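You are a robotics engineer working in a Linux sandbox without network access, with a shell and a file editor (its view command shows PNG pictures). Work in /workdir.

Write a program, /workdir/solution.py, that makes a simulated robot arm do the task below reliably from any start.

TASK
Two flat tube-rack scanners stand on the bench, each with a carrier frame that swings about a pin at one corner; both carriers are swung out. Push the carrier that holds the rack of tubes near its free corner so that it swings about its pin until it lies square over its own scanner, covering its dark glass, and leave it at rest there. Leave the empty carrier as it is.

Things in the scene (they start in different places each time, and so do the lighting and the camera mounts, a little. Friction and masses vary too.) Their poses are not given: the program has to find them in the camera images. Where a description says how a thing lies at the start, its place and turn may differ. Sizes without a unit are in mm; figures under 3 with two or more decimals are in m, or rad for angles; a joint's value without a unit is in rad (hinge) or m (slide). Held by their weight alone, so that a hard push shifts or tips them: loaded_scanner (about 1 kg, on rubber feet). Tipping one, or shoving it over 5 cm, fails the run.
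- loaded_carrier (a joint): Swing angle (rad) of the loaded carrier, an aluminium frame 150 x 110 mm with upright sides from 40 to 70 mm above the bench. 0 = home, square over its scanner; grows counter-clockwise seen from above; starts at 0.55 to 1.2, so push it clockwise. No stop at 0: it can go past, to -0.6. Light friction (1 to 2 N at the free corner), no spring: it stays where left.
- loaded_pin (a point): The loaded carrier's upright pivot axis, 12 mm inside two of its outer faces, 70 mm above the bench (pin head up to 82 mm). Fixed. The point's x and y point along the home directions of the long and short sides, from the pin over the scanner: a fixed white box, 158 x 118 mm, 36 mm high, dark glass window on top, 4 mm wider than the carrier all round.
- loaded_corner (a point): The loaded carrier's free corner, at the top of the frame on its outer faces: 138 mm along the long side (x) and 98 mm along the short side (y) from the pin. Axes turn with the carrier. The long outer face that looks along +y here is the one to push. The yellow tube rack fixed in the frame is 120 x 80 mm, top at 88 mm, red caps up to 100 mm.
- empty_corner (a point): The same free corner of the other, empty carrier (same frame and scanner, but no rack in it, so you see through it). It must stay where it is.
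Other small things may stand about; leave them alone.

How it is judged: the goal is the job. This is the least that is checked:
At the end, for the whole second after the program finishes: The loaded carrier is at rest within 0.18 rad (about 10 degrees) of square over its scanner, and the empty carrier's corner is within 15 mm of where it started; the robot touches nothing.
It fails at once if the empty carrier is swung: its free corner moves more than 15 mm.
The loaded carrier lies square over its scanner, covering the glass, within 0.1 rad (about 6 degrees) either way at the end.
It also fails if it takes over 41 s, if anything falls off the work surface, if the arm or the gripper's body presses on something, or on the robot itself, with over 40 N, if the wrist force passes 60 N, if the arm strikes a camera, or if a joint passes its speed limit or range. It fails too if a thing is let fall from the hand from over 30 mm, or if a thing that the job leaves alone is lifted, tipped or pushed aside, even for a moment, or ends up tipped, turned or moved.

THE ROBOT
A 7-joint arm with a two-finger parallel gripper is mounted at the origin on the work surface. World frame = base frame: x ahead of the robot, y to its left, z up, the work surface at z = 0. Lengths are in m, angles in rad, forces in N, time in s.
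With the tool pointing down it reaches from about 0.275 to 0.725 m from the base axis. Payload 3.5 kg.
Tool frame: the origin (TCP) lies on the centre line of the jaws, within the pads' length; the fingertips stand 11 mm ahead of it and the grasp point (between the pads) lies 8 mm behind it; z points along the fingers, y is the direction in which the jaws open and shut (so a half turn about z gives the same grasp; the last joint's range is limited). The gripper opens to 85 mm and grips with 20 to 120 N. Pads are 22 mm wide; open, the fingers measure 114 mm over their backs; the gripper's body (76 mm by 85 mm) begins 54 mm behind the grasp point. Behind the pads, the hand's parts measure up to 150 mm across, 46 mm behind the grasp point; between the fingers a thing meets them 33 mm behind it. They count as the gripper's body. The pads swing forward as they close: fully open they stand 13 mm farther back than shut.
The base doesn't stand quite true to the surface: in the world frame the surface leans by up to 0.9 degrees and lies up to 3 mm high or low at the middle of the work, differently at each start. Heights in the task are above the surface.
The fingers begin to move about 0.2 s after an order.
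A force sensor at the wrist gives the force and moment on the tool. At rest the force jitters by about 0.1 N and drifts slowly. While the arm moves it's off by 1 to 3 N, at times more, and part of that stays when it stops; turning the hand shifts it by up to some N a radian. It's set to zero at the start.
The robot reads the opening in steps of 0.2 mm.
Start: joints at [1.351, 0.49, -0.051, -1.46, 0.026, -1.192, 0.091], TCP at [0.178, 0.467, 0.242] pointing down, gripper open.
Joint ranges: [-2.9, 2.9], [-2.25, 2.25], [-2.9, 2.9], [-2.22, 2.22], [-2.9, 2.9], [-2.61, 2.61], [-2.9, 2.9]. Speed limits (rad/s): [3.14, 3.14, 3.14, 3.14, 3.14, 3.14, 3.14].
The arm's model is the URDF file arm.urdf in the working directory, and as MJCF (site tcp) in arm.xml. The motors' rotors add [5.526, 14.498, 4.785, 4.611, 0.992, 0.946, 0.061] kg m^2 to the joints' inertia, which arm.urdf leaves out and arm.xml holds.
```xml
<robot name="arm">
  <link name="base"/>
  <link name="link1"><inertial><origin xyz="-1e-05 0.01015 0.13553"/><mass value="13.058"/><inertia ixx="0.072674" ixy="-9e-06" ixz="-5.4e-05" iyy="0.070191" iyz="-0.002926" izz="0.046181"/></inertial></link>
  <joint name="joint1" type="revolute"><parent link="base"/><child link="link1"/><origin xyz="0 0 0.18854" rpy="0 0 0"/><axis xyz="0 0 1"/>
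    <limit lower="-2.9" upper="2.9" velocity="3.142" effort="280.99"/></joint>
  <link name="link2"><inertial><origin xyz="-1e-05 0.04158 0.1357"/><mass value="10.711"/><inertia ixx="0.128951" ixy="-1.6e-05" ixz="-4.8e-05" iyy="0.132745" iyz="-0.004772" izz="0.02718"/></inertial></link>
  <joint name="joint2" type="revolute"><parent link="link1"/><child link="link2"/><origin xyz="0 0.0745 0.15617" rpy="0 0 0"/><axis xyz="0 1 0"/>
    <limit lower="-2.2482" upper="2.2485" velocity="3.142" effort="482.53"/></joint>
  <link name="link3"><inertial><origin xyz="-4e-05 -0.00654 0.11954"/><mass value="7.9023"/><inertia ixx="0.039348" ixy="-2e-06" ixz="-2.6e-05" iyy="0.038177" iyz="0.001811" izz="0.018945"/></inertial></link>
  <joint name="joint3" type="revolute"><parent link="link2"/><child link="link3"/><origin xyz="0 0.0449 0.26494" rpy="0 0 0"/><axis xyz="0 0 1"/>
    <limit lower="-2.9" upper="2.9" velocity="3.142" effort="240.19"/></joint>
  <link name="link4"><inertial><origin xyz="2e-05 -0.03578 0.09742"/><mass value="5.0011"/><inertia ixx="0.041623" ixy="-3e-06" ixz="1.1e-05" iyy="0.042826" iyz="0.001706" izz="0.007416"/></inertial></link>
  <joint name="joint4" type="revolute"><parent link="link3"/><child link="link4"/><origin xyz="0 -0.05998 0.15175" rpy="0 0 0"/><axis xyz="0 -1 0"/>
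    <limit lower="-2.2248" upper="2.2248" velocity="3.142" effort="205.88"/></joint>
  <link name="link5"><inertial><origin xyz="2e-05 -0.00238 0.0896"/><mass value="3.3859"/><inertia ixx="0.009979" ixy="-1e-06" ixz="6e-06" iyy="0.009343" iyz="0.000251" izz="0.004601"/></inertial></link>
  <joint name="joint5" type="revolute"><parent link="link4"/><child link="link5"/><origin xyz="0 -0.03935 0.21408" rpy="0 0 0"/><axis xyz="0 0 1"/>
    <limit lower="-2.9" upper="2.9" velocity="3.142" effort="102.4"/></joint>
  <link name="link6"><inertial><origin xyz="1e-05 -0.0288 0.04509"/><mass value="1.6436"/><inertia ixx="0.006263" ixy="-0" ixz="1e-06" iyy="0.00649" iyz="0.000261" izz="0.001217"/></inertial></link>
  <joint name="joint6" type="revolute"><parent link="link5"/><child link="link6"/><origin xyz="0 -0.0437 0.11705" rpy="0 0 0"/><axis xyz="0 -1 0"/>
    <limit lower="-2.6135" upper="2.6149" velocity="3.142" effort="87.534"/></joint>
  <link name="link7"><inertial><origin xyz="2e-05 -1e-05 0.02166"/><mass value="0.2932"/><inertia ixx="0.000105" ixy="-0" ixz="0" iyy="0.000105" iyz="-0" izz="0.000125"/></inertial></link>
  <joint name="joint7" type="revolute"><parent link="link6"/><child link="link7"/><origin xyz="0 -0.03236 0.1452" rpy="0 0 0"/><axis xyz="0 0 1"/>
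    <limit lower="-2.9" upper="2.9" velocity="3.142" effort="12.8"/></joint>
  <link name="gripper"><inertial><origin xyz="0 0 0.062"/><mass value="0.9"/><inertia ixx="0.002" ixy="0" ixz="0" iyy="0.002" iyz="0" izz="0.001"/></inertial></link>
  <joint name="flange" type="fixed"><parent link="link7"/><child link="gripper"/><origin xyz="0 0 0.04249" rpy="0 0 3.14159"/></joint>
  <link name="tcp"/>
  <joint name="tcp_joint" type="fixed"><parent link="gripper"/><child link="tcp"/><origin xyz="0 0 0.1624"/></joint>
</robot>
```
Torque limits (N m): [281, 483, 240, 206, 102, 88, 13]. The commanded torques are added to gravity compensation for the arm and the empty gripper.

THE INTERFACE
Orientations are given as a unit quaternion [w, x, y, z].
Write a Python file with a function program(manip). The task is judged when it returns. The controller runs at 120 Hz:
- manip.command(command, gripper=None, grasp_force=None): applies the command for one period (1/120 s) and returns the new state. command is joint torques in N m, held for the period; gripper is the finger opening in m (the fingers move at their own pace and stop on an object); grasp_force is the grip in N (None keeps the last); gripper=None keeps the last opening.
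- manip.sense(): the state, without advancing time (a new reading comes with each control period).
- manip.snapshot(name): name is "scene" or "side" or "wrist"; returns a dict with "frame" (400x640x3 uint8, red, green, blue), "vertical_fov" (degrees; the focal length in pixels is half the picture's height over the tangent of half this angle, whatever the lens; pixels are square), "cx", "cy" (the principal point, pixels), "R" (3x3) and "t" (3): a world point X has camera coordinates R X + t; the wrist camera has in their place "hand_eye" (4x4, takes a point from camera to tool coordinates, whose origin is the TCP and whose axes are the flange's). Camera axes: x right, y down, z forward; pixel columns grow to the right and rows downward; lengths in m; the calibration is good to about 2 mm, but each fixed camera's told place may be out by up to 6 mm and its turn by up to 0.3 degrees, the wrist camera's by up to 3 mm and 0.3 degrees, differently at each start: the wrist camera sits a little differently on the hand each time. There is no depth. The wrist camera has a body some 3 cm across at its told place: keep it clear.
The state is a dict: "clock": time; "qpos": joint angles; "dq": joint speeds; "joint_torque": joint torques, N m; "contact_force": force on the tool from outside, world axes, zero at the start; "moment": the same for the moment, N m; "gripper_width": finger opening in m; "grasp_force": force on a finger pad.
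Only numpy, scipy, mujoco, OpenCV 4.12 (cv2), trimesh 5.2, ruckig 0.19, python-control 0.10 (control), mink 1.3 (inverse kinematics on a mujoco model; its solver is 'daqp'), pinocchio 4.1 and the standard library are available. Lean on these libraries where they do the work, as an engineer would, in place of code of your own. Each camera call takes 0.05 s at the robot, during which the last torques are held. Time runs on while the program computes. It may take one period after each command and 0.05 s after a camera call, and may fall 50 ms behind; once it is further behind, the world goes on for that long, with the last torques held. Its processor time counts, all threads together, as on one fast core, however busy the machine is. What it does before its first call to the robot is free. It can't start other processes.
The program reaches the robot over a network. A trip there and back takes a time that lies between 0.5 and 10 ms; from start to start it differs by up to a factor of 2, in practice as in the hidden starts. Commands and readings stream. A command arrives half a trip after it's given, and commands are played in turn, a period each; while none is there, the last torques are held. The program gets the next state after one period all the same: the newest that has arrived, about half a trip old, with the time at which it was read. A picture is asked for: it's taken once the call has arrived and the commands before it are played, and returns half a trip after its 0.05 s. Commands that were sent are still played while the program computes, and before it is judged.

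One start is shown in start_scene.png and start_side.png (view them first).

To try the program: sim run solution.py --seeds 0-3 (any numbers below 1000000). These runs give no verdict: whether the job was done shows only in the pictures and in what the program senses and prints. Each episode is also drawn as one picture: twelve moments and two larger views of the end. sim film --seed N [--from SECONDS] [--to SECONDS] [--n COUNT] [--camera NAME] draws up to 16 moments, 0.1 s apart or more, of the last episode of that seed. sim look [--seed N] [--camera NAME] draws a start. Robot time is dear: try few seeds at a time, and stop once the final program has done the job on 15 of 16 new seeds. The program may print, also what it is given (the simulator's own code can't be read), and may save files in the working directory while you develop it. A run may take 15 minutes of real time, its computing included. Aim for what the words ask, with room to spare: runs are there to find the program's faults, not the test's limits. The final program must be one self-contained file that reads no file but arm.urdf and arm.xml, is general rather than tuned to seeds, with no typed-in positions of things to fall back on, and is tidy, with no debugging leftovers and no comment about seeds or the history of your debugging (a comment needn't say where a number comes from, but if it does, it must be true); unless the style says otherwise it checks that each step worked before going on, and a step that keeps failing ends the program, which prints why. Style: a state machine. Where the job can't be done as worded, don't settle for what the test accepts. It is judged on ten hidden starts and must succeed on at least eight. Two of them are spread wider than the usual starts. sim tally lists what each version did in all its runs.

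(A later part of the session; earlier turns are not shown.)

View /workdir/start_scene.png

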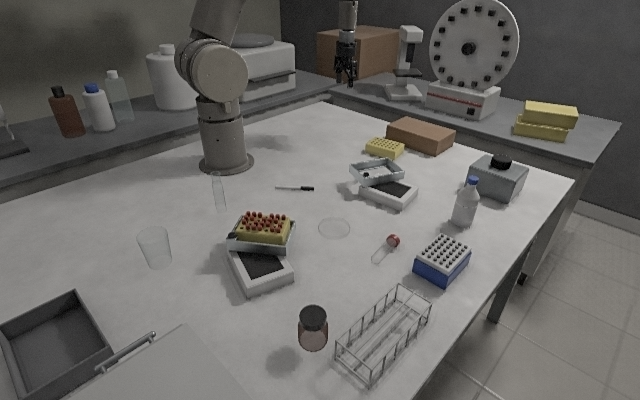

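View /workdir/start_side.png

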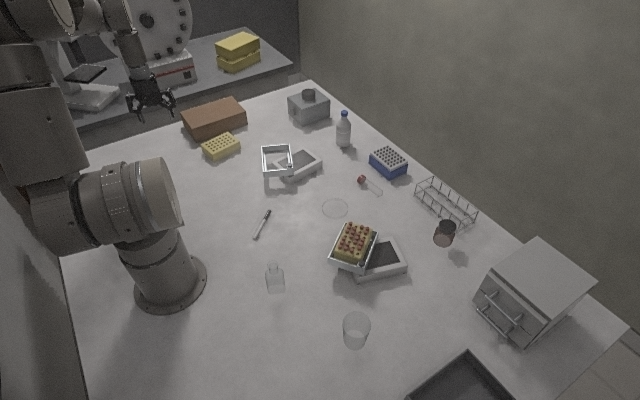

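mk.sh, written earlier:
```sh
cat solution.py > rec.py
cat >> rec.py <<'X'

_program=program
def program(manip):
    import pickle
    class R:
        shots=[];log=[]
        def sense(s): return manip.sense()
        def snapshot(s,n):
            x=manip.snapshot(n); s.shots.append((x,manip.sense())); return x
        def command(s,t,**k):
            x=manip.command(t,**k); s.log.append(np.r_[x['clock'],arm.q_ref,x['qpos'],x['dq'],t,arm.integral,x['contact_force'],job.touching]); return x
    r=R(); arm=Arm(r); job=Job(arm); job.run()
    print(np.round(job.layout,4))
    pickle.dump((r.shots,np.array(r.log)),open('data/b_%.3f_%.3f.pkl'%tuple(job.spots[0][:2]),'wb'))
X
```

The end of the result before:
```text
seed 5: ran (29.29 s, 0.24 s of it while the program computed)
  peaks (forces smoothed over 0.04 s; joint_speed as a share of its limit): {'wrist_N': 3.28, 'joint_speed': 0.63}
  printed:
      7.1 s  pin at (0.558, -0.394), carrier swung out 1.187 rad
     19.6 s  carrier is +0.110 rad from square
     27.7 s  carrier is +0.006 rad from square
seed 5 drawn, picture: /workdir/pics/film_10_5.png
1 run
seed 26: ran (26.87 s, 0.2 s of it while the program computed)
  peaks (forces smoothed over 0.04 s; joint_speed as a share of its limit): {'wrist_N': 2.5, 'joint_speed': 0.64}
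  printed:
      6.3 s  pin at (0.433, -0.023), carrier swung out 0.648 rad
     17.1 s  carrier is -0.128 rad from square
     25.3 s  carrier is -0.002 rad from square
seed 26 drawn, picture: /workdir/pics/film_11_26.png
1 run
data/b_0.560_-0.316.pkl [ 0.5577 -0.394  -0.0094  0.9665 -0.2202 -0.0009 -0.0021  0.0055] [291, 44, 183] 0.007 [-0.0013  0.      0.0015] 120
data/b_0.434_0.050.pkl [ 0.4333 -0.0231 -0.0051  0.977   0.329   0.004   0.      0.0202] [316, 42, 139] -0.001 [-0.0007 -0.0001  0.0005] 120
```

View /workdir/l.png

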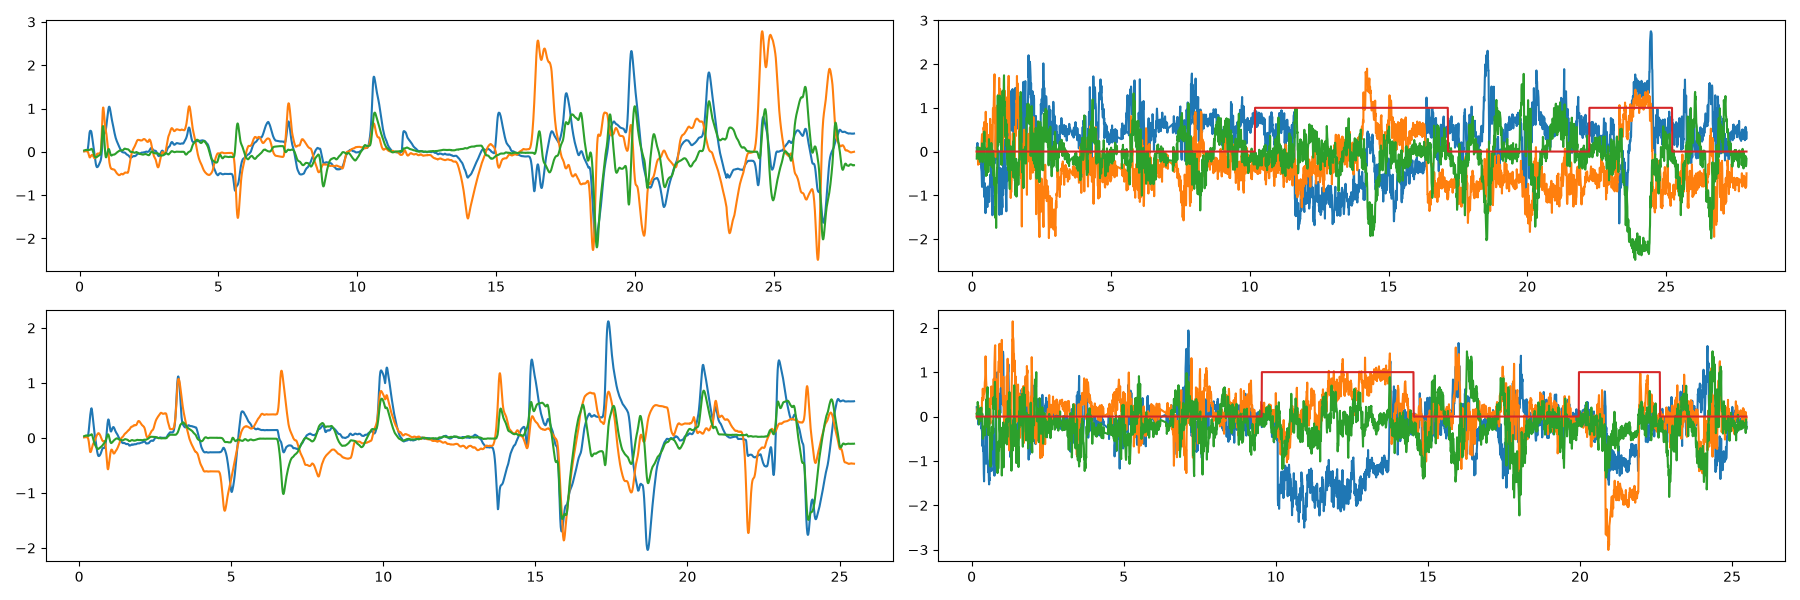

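```bash
cd /workdir; sed -n 1,60p solution.py; sed -n '/^class Stroke/,/^class Job/p' solution.py; sim run solution.py --seeds 100-103
```

```text
"""Swing the loaded tube-rack carrier home over its scanner.

The fixed cameras find the yellow rack with red caps. The wrist camera then
looks at it from several sides, and a model of rack, pin head and glass is
fitted to the edges in those pictures. The shut fingers push the carrier's long
face along an arc about the pin. The result is measured from above and
corrected if need be.

    SPOT_RACK > CONFIRM_RACK > SURVEY > APPROACH > PUSH > RETREAT > INSPECT > DONE
                                           ^---------------------------'

Lengths are in m and angles in rad. A tool pose is (x, y, z, yaw) of the TCP,
with the fingers pointing down.
"""
from dataclasses import dataclass
from enum import Enum, auto
from typing import NamedTuple

import cv2
import mink
import mujoco
import numpy as np
import ruckig
from scipy.interpolate import CubicSpline
from scipy.optimize import least_squares

cv2.setNumThreads(1)

DT = 1 / 120

# Rectangles (x0, x1, y0, y1, height), measured from the pin.
FRAME = (-0.012, 0.138, -0.012, 0.098, 0.070)
RACK = (0.007, 0.127, 0.007, 0.087, 0.088)
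GLASS = (0.002, 0.124, 0.002, 0.084, 0.0365)
FRAME_BOTTOM = 0.040
CAP_HEIGHT = 0.100
PIN_HEAD_RADIUS = 0.009
PIN_HEAD_HEIGHT = 0.082
SWING_SEARCH = np.arange(0.35, 1.45, 0.025)

# Pushing.
PUSH_ALONG = 0.123       # from the pin along the long face to the fingers, at home
PUSH_SLIDE = 0.013       # m/rad that the pads slide toward the corner as they push
PUSH_HEIGHT = 0.063      # of the TCP: the fingertips pass 16 mm above the scanner
HOVER_HEIGHT = 0.145     # of the TCP: the fingertips are above the caps
PAD_HALF_WIDTH = 0.011
RUN_UP = 0.16            # angle between fingers and face on the way down and up
PUSH_SPEED = 0.045
FORCE_LIMIT = 12.0       # N; the carrier itself takes about 2 N
SQUARE_TOLERANCE = 0.035
MAX_TRIM = 0.15
LAST_PUSH_START = 30.0   # s; a later push would not end in time

# Looking.
VIEW_HEIGHT = 0.25
VIEW_REACH = (0.30, 0.67)
MAX_TRIES = 3


class StepFailed(Exception):
class Stroke:
    """A push toward home, with the pads' edges flat against one of the carrier's long faces.

    That is the +y face, or the opposite one if the carrier has gone past home. The pads
    slide outward a little, so that their friction helps the swing and does not load the pin.
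    """

    def __init__(self, layout, trim):
        self.layout = layout
        self.home_yaw = layout.scanner_yaw + trim
        if layout.swing > 0:
            self.across, self.run_up = FRAME[3] + PAD_HALF_WIDTH, RUN_UP
        else:
            self.across, self.run_up = FRAME[2] - PAD_HALF_WIDTH, -RUN_UP
        self.start = layout.swing + self.run_up
        # Of the hand's two ways round, take the one that keeps the last joint nearer mid-range.
        self.hand_yaw = self.home_yaw + np.pi / 2
        x, y, _, yaw = self.pose(layout.swing / 2)
        self.hand_yaw -= np.pi * np.round((yaw - np.arctan2(y, x)) / np.pi)

    def pose(self, swing):
        """The tool pose that just touches a carrier at this swing."""
        tcp = np.array([PUSH_ALONG - PUSH_SLIDE * abs(swing), self.across, PUSH_HEIGHT])
        return np.r_[self.layout.to_world(tcp, self.home_yaw + swing), self.hand_yaw + swing]


class Job:
seed 100: ran (18.05 s, 0.25 s of it while the program computed)
  peaks (forces smoothed over 0.04 s; joint_speed as a share of its limit): {'wrist_N': 2.42, 'joint_speed': 0.64}
  printed:
      6.0 s  pin at (0.557, 0.198), carrier swung out 0.667 rad
     16.6 s  carrier is -0.012 rad from square
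seed 101: ran (19.14 s, 0.25 s of it while the program computed)
  peaks (forces smoothed over 0.04 s; joint_speed as a share of its limit): {'wrist_N': 2.38, 'joint_speed': 0.64}
  printed:
      6.8 s  pin at (0.393, -0.269), carrier swung out 0.694 rad
     17.6 s  carrier is -0.004 rad from square
seed 102: ran (18.31 s, 0.23 s of it while the program computed)
  peaks (forces smoothed over 0.04 s; joint_speed as a share of its limit): {'wrist_N': 1.63, 'joint_speed': 0.64}
  printed:
      6.1 s  pin at (0.443, 0.086), carrier swung out 0.698 rad
     16.8 s  carrier is -0.008 rad from square
seed 103: ran (19.49 s, 0.26 s of it while the program computed)
  peaks (forces smoothed over 0.04 s; joint_speed as a share of its limit): {'wrist_N': 2.03, 'joint_speed': 0.64}
  printed:
      6.9 s  pin at (0.544, -0.393), carrier swung out 0.830 rad
     18.0 s  carrier is -0.004 rad from square
seed 100 drawn, picture: /workdir/pics/film_15_100.png
seed 101 drawn, picture: /workdir/pics/film_15_101.png
seed 102 drawn, picture: /workdir/pics/film_15_102.png
seed 103 drawn, picture: /workdir/pics/film_15_103.png
4 run
```

View /workdir/pics/film_15_100.png

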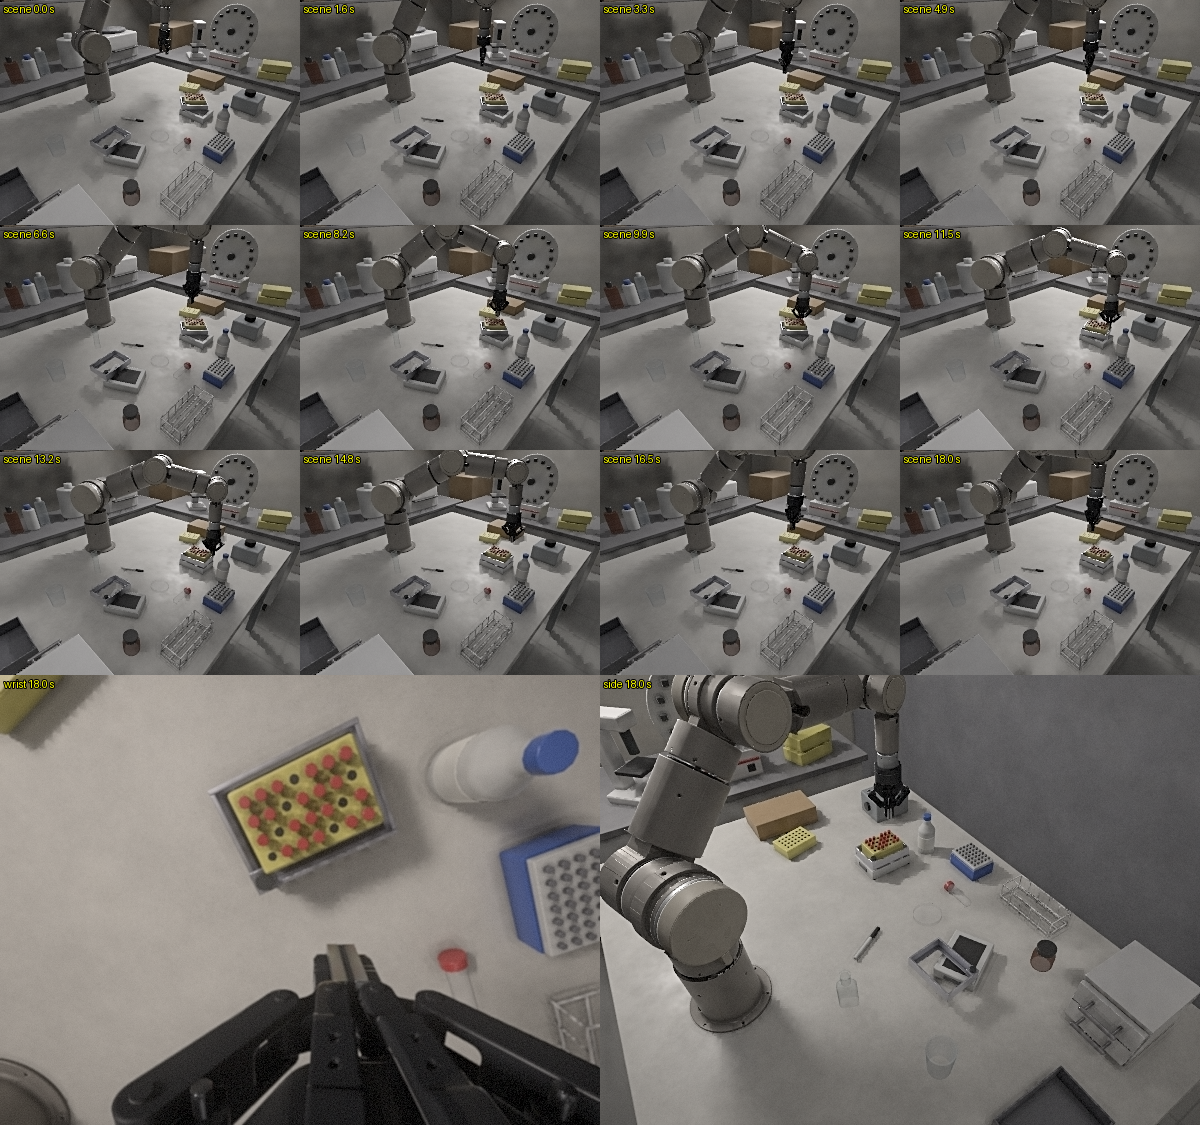

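```bash
cd /workdir; for r in 104-107 108-111 112-115; do sim run solution.py --seeds $r | grep -v drawn | tee out.txt; grep -qiE "fail|giving|error" out.txt && break; done
python - <<'E'
import cv2,glob,numpy as np
T=[]
for s in range(100,116):
    f=glob.glob(f'pics/film_*_{s}.png')
    if not f: continue
    im=cv2.imread(f[0]); t=np.hstack([np.vstack([im[40:225,:300],im[490:675,900:]]),im[675:1045,150:480],im[755:1125,740:1120]]).copy()
    cv2.putText(t,str(s),(305,360),0,.8,(0,255,255),2); T.append(t)
for k,n in ((0,'m.png'),(8,'d.png')):
    cv2.imwrite(n,np.vstack([np.hstack(T[k+2*i:k+2*i+2]) for i in range(4)]))
E
```

View /workdir/m.png

View /workdir/d.png

```text
seed 104: ran (20.0 s, 0.26 s of it while the program computed)
  peaks (forces smoothed over 0.04 s; joint_speed as a share of its limit): {'wrist_N': 2.52, 'joint_speed': 0.64}
  printed:
      6.2 s  pin at (0.535, 0.076), carrier swung out 1.075 rad
     18.5 s  carrier is -0.004 rad from square
seed 105: ran (18.44 s, 0.27 s of it while the program computed)
  peaks (forces smoothed over 0.04 s; joint_speed as a share of its limit): {'wrist_N': 1.66, 'joint_speed': 0.64}
  printed:
      6.0 s  pin at (0.584, 0.244), carrier swung out 0.722 rad
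     16.9 s  carrier is +0.007 rad from square
seed 106: ran (18.66 s, 0.27 s of it while the program computed)
  peaks (forces smoothed over 0.04 s; joint_speed as a share of its limit): {'wrist_N': 2.24, 'joint_speed': 0.64}
  printed:
      6.8 s  pin at (0.531, -0.318), carrier swung out 0.569 rad
     17.1 s  carrier is -0.008 rad from square
seed 107: ran (19.89 s, 0.25 s of it while the program computed)
  peaks (forces smoothed over 0.04 s; joint_speed as a share of its limit): {'wrist_N': 2.28, 'joint_speed': 0.64}
  printed:
      6.1 s  pin at (0.478, 0.102), carrier swung out 1.075 rad
     18.4 s  carrier is -0.002 rad from square
4 run
seed 108: ran (19.52 s, 0.24 s of it while the program computed)
  peaks (forces smoothed over 0.04 s; joint_speed as a share of its limit): {'wrist_N': 2.37, 'joint_speed': 0.64}
  printed:
      6.2 s  pin at (0.580, 0.031), carrier swung out 0.944 rad
     18.0 s  carrier is -0.009 rad from square
seed 109: ran (20.65 s, 0.18 s of it while the program computed)
  peaks (forces smoothed over 0.04 s; joint_speed as a share of its limit): {'wrist_N': 2.24, 'joint_speed': 0.63}
  printed:
      6.9 s  pin at (0.447, -0.326), carrier swung out 1.198 rad
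     19.1 s  carrier is -0.006 rad from square
seed 110: ran (19.3 s, 0.18 s of it while the program computed)
  peaks (forces smoothed over 0.04 s; joint_speed as a share of its limit): {'wrist_N': 2.38, 'joint_speed': 0.64}
  printed:
      6.5 s  pin at (0.593, -0.206), carrier swung out 0.836 rad
     17.8 s  carrier is -0.007 rad from square
seed 111: ran (18.04 s, 0.23 s of it while the program computed)
  peaks (forces smoothed over 0.04 s; joint_speed as a share of its limit): {'wrist_N': 1.63, 'joint_speed': 0.64}
  printed:
      6.0 s  pin at (0.461, 0.165), carrier swung out 0.678 rad
     16.5 s  carrier is -0.004 rad from square
4 run
seed 112: ran (19.47 s, 0.24 s of it while the program computed)
  peaks (forces smoothed over 0.04 s; joint_speed as a share of its limit): {'wrist_N': 1.67, 'joint_speed': 0.64}
  printed:
      6.0 s  pin at (0.453, 0.194), carrier swung out 1.024 rad
     18.0 s  carrier is -0.001 rad from square
seed 113: ran (19.82 s, 0.26 s of it while the program computed)
  peaks (forces smoothed over 0.04 s; joint_speed as a share of its limit): {'wrist_N': 1.72, 'joint_speed': 0.64}
  printed:
      6.1 s  pin at (0.499, 0.102), carrier swung out 1.007 rad
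     18.3 s  carrier is +0.001 rad from square
seed 114: ran (18.61 s, 0.21 s of it while the program computed)
  peaks (forces smoothed over 0.04 s; joint_speed as a share of its limit): {'wrist_N': 2.22, 'joint_speed': 0.64}
  printed:
      6.7 s  pin at (0.409, -0.269), carrier swung out 0.614 rad
     17.1 s  carrier is -0.005 rad from square
seed 115: ran (19.56 s, 0.23 s of it while the program computed)
  peaks (forces smoothed over 0.04 s; joint_speed as a share of its limit): {'wrist_N': 2.3, 'joint_speed': 0.64}
  printed:
      7.0 s  pin at (0.490, -0.444), carrier swung out 0.828 rad
     18.1 s  carrier is -0.005 rad from square
4 run
```

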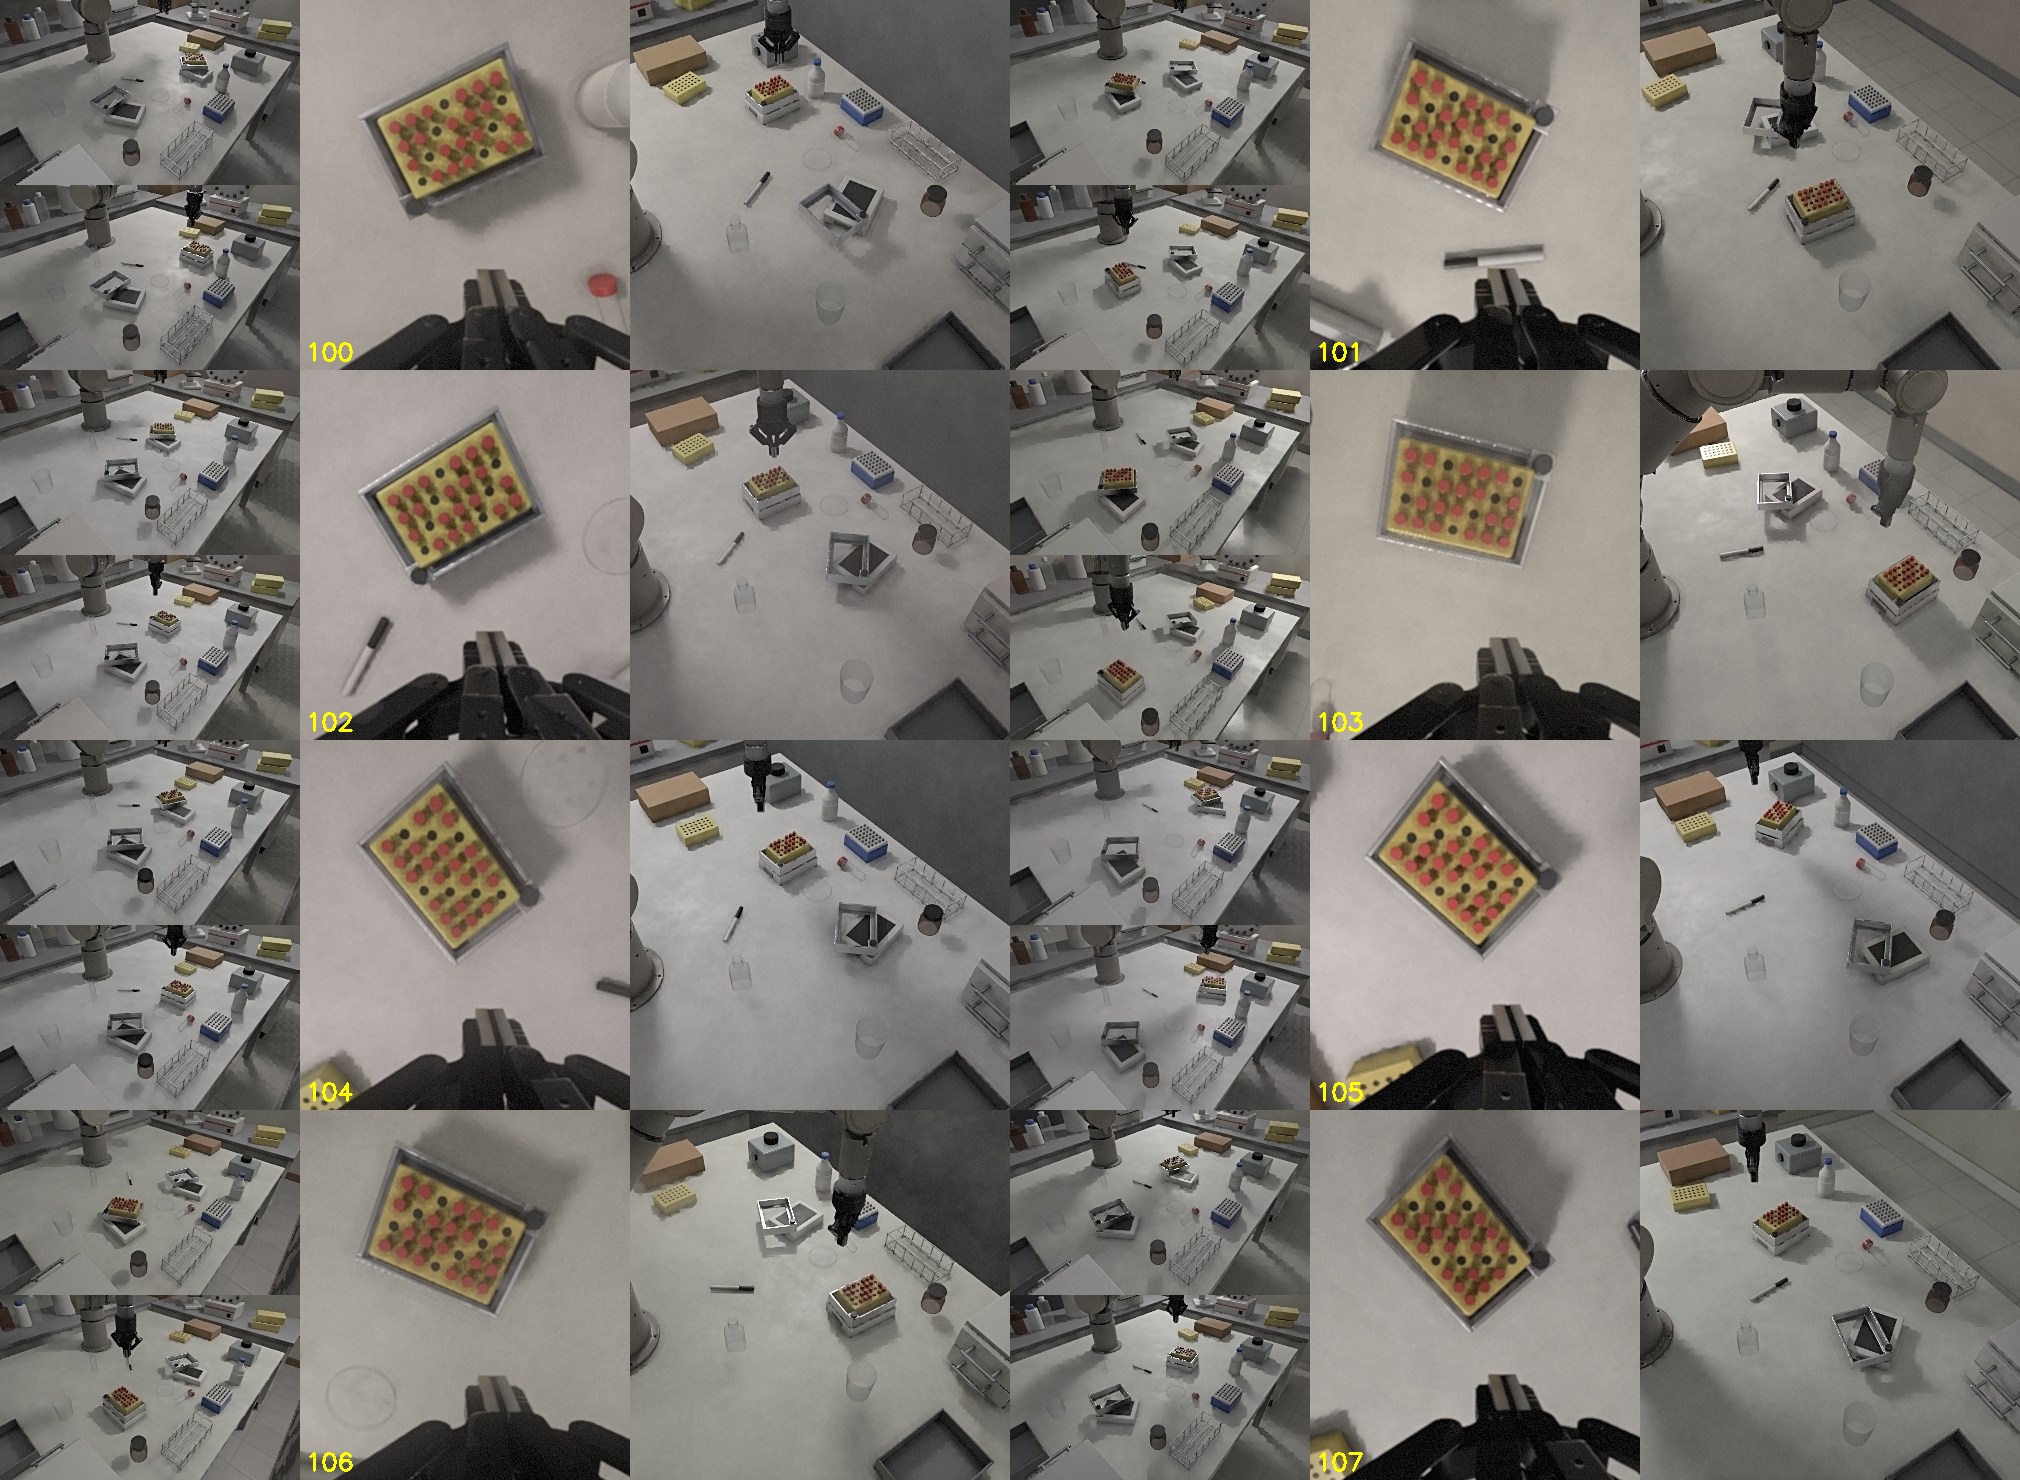

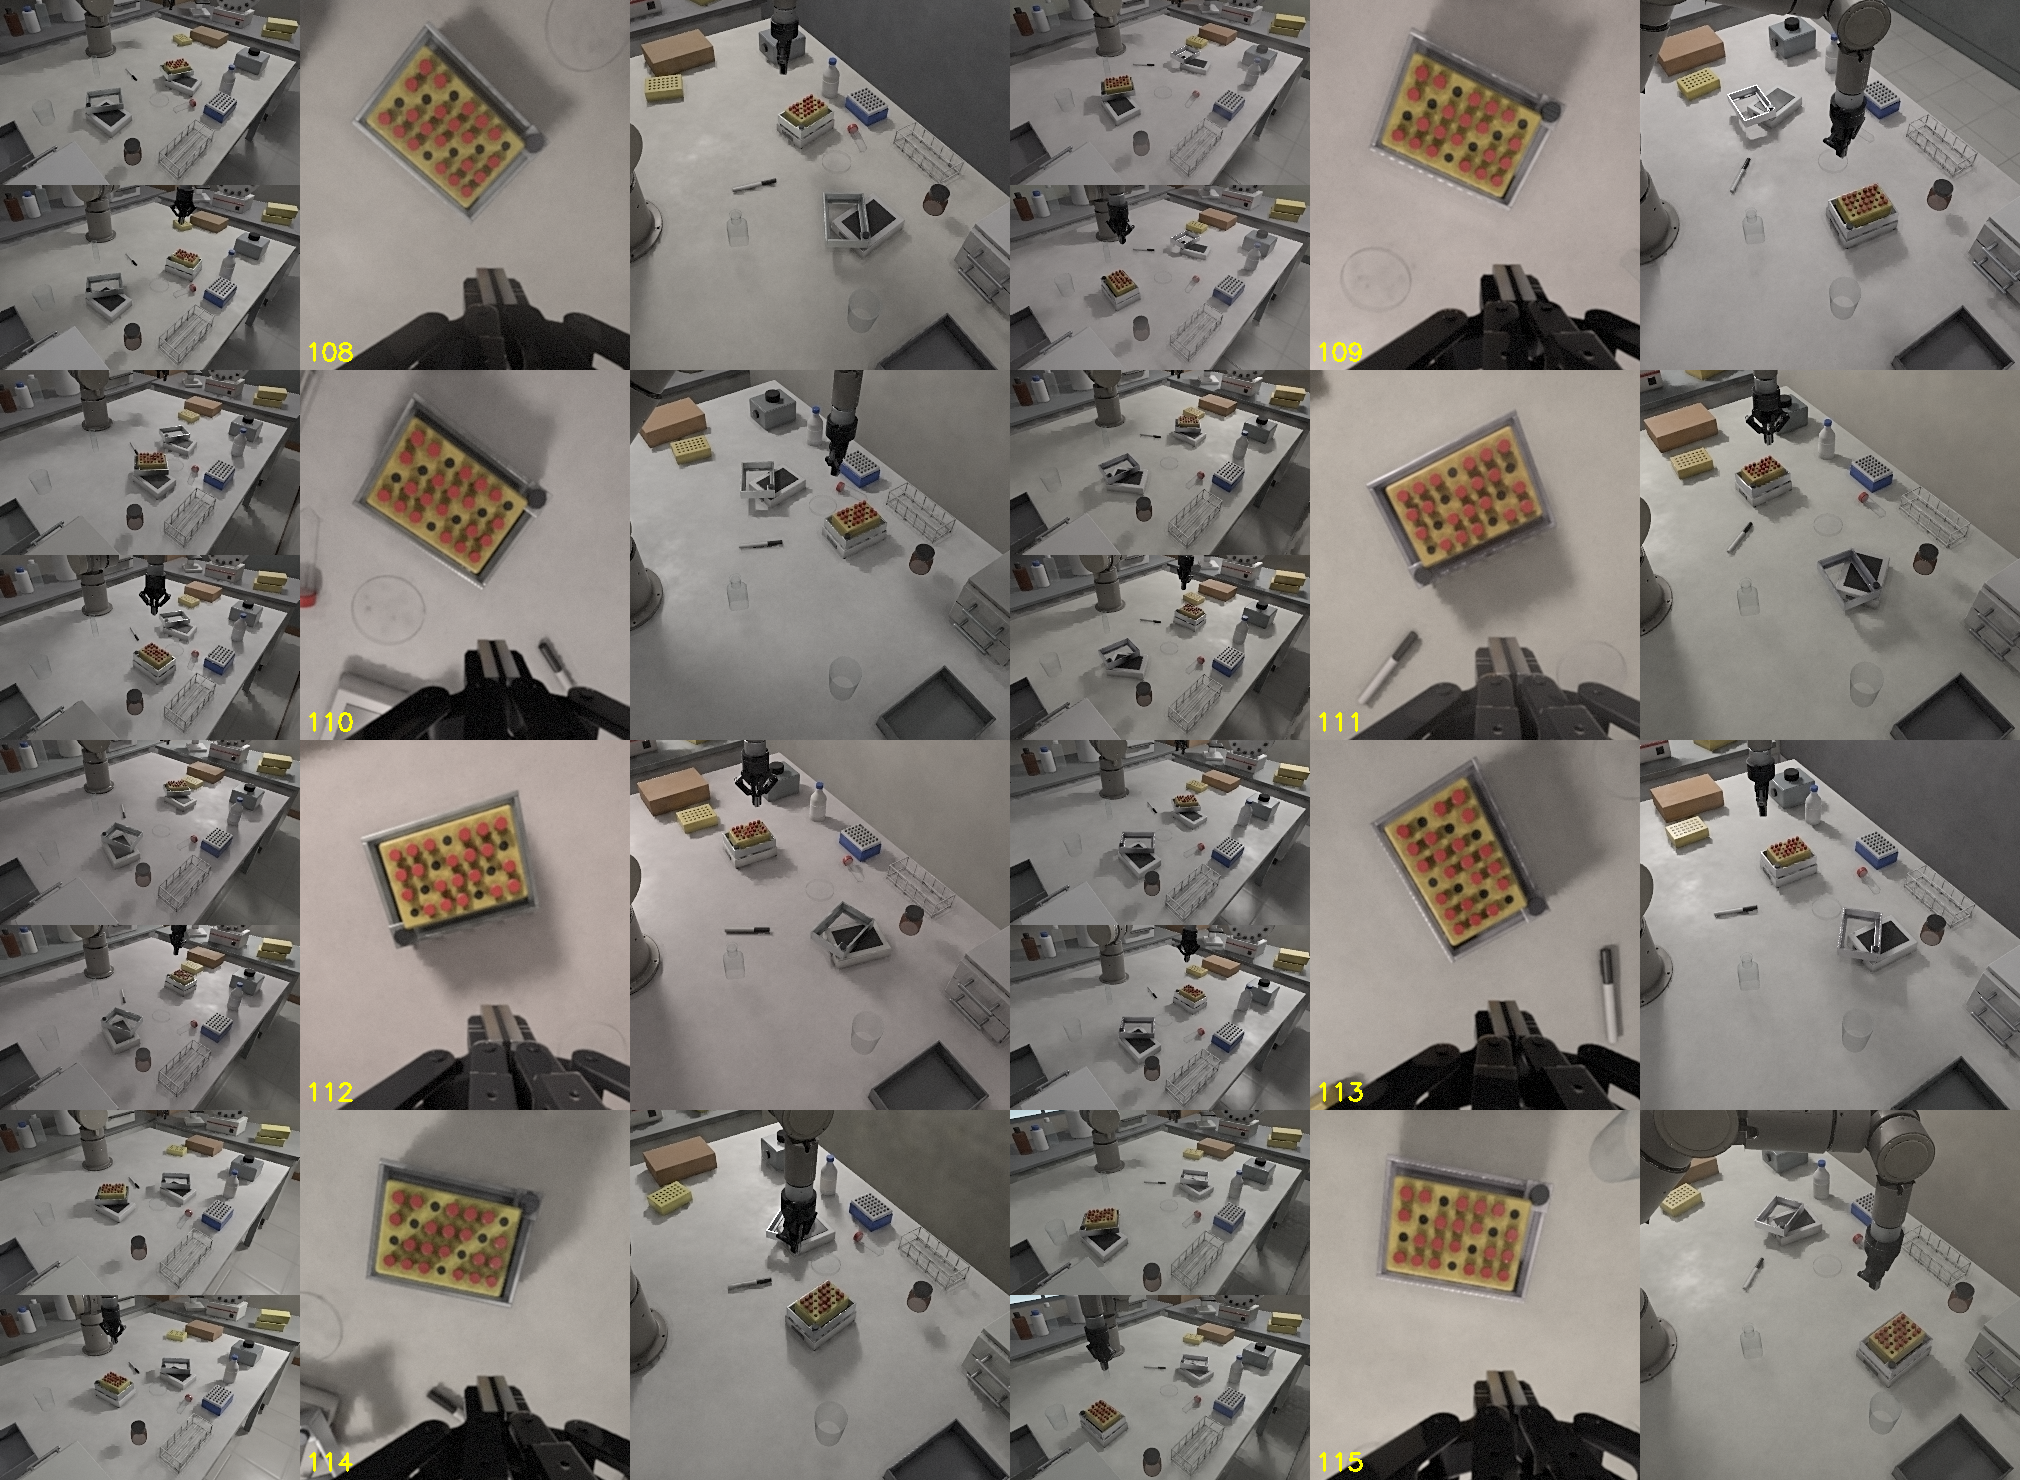

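```bash
cd /workdir; sim tally; mkdir -p dev; mv base.py p0.py p1.py mont.py meas.py off.py t.py ana.py mk.sh rec.py under.py over.py out.txt m.png l.png d.png data dev/; rm -rf __pycache__; grep -niE "seed|debug|pickle|open\(" solution.py; ls
```

```text
version 1, p0.py: 1 runs, on seeds 1; peak wrist force 1 N, highest fall 0 mm, largest shift of a thing to be left alone 0 mm
version 2, p1.py: 2 runs, on seeds 5-6; peak wrist force 2 N, highest fall 0 mm, largest shift of a thing to be left alone 0 mm
version 3, rec.py: 3 runs, on seeds 4-6; peak wrist force 6 N, highest fall 0 mm, largest shift of a thing to be left alone 0 mm
version 4, rec.py: 3 runs, on seeds 4-5,22; peak wrist force 6 N, highest fall 0 mm, largest shift of a thing to be left alone 0 mm
version 5, under.py: 1 runs, on seeds 5; peak wrist force 3 N, highest fall 0 mm, largest shift of a thing to be left alone 0 mm
version 6, over.py: 1 runs, on seeds 26; peak wrist force 2 N, highest fall 0 mm, largest shift of a thing to be left alone 0 mm
version 7, solution.py as it stands: 16 runs, on seeds 100-115; peak wrist force 2 N, highest fall 0 mm, largest shift of a thing to be left alone 0 mm
arm.urdf
arm.xml
dev
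pics
solution.py
start_scene.png
start_side.png
```

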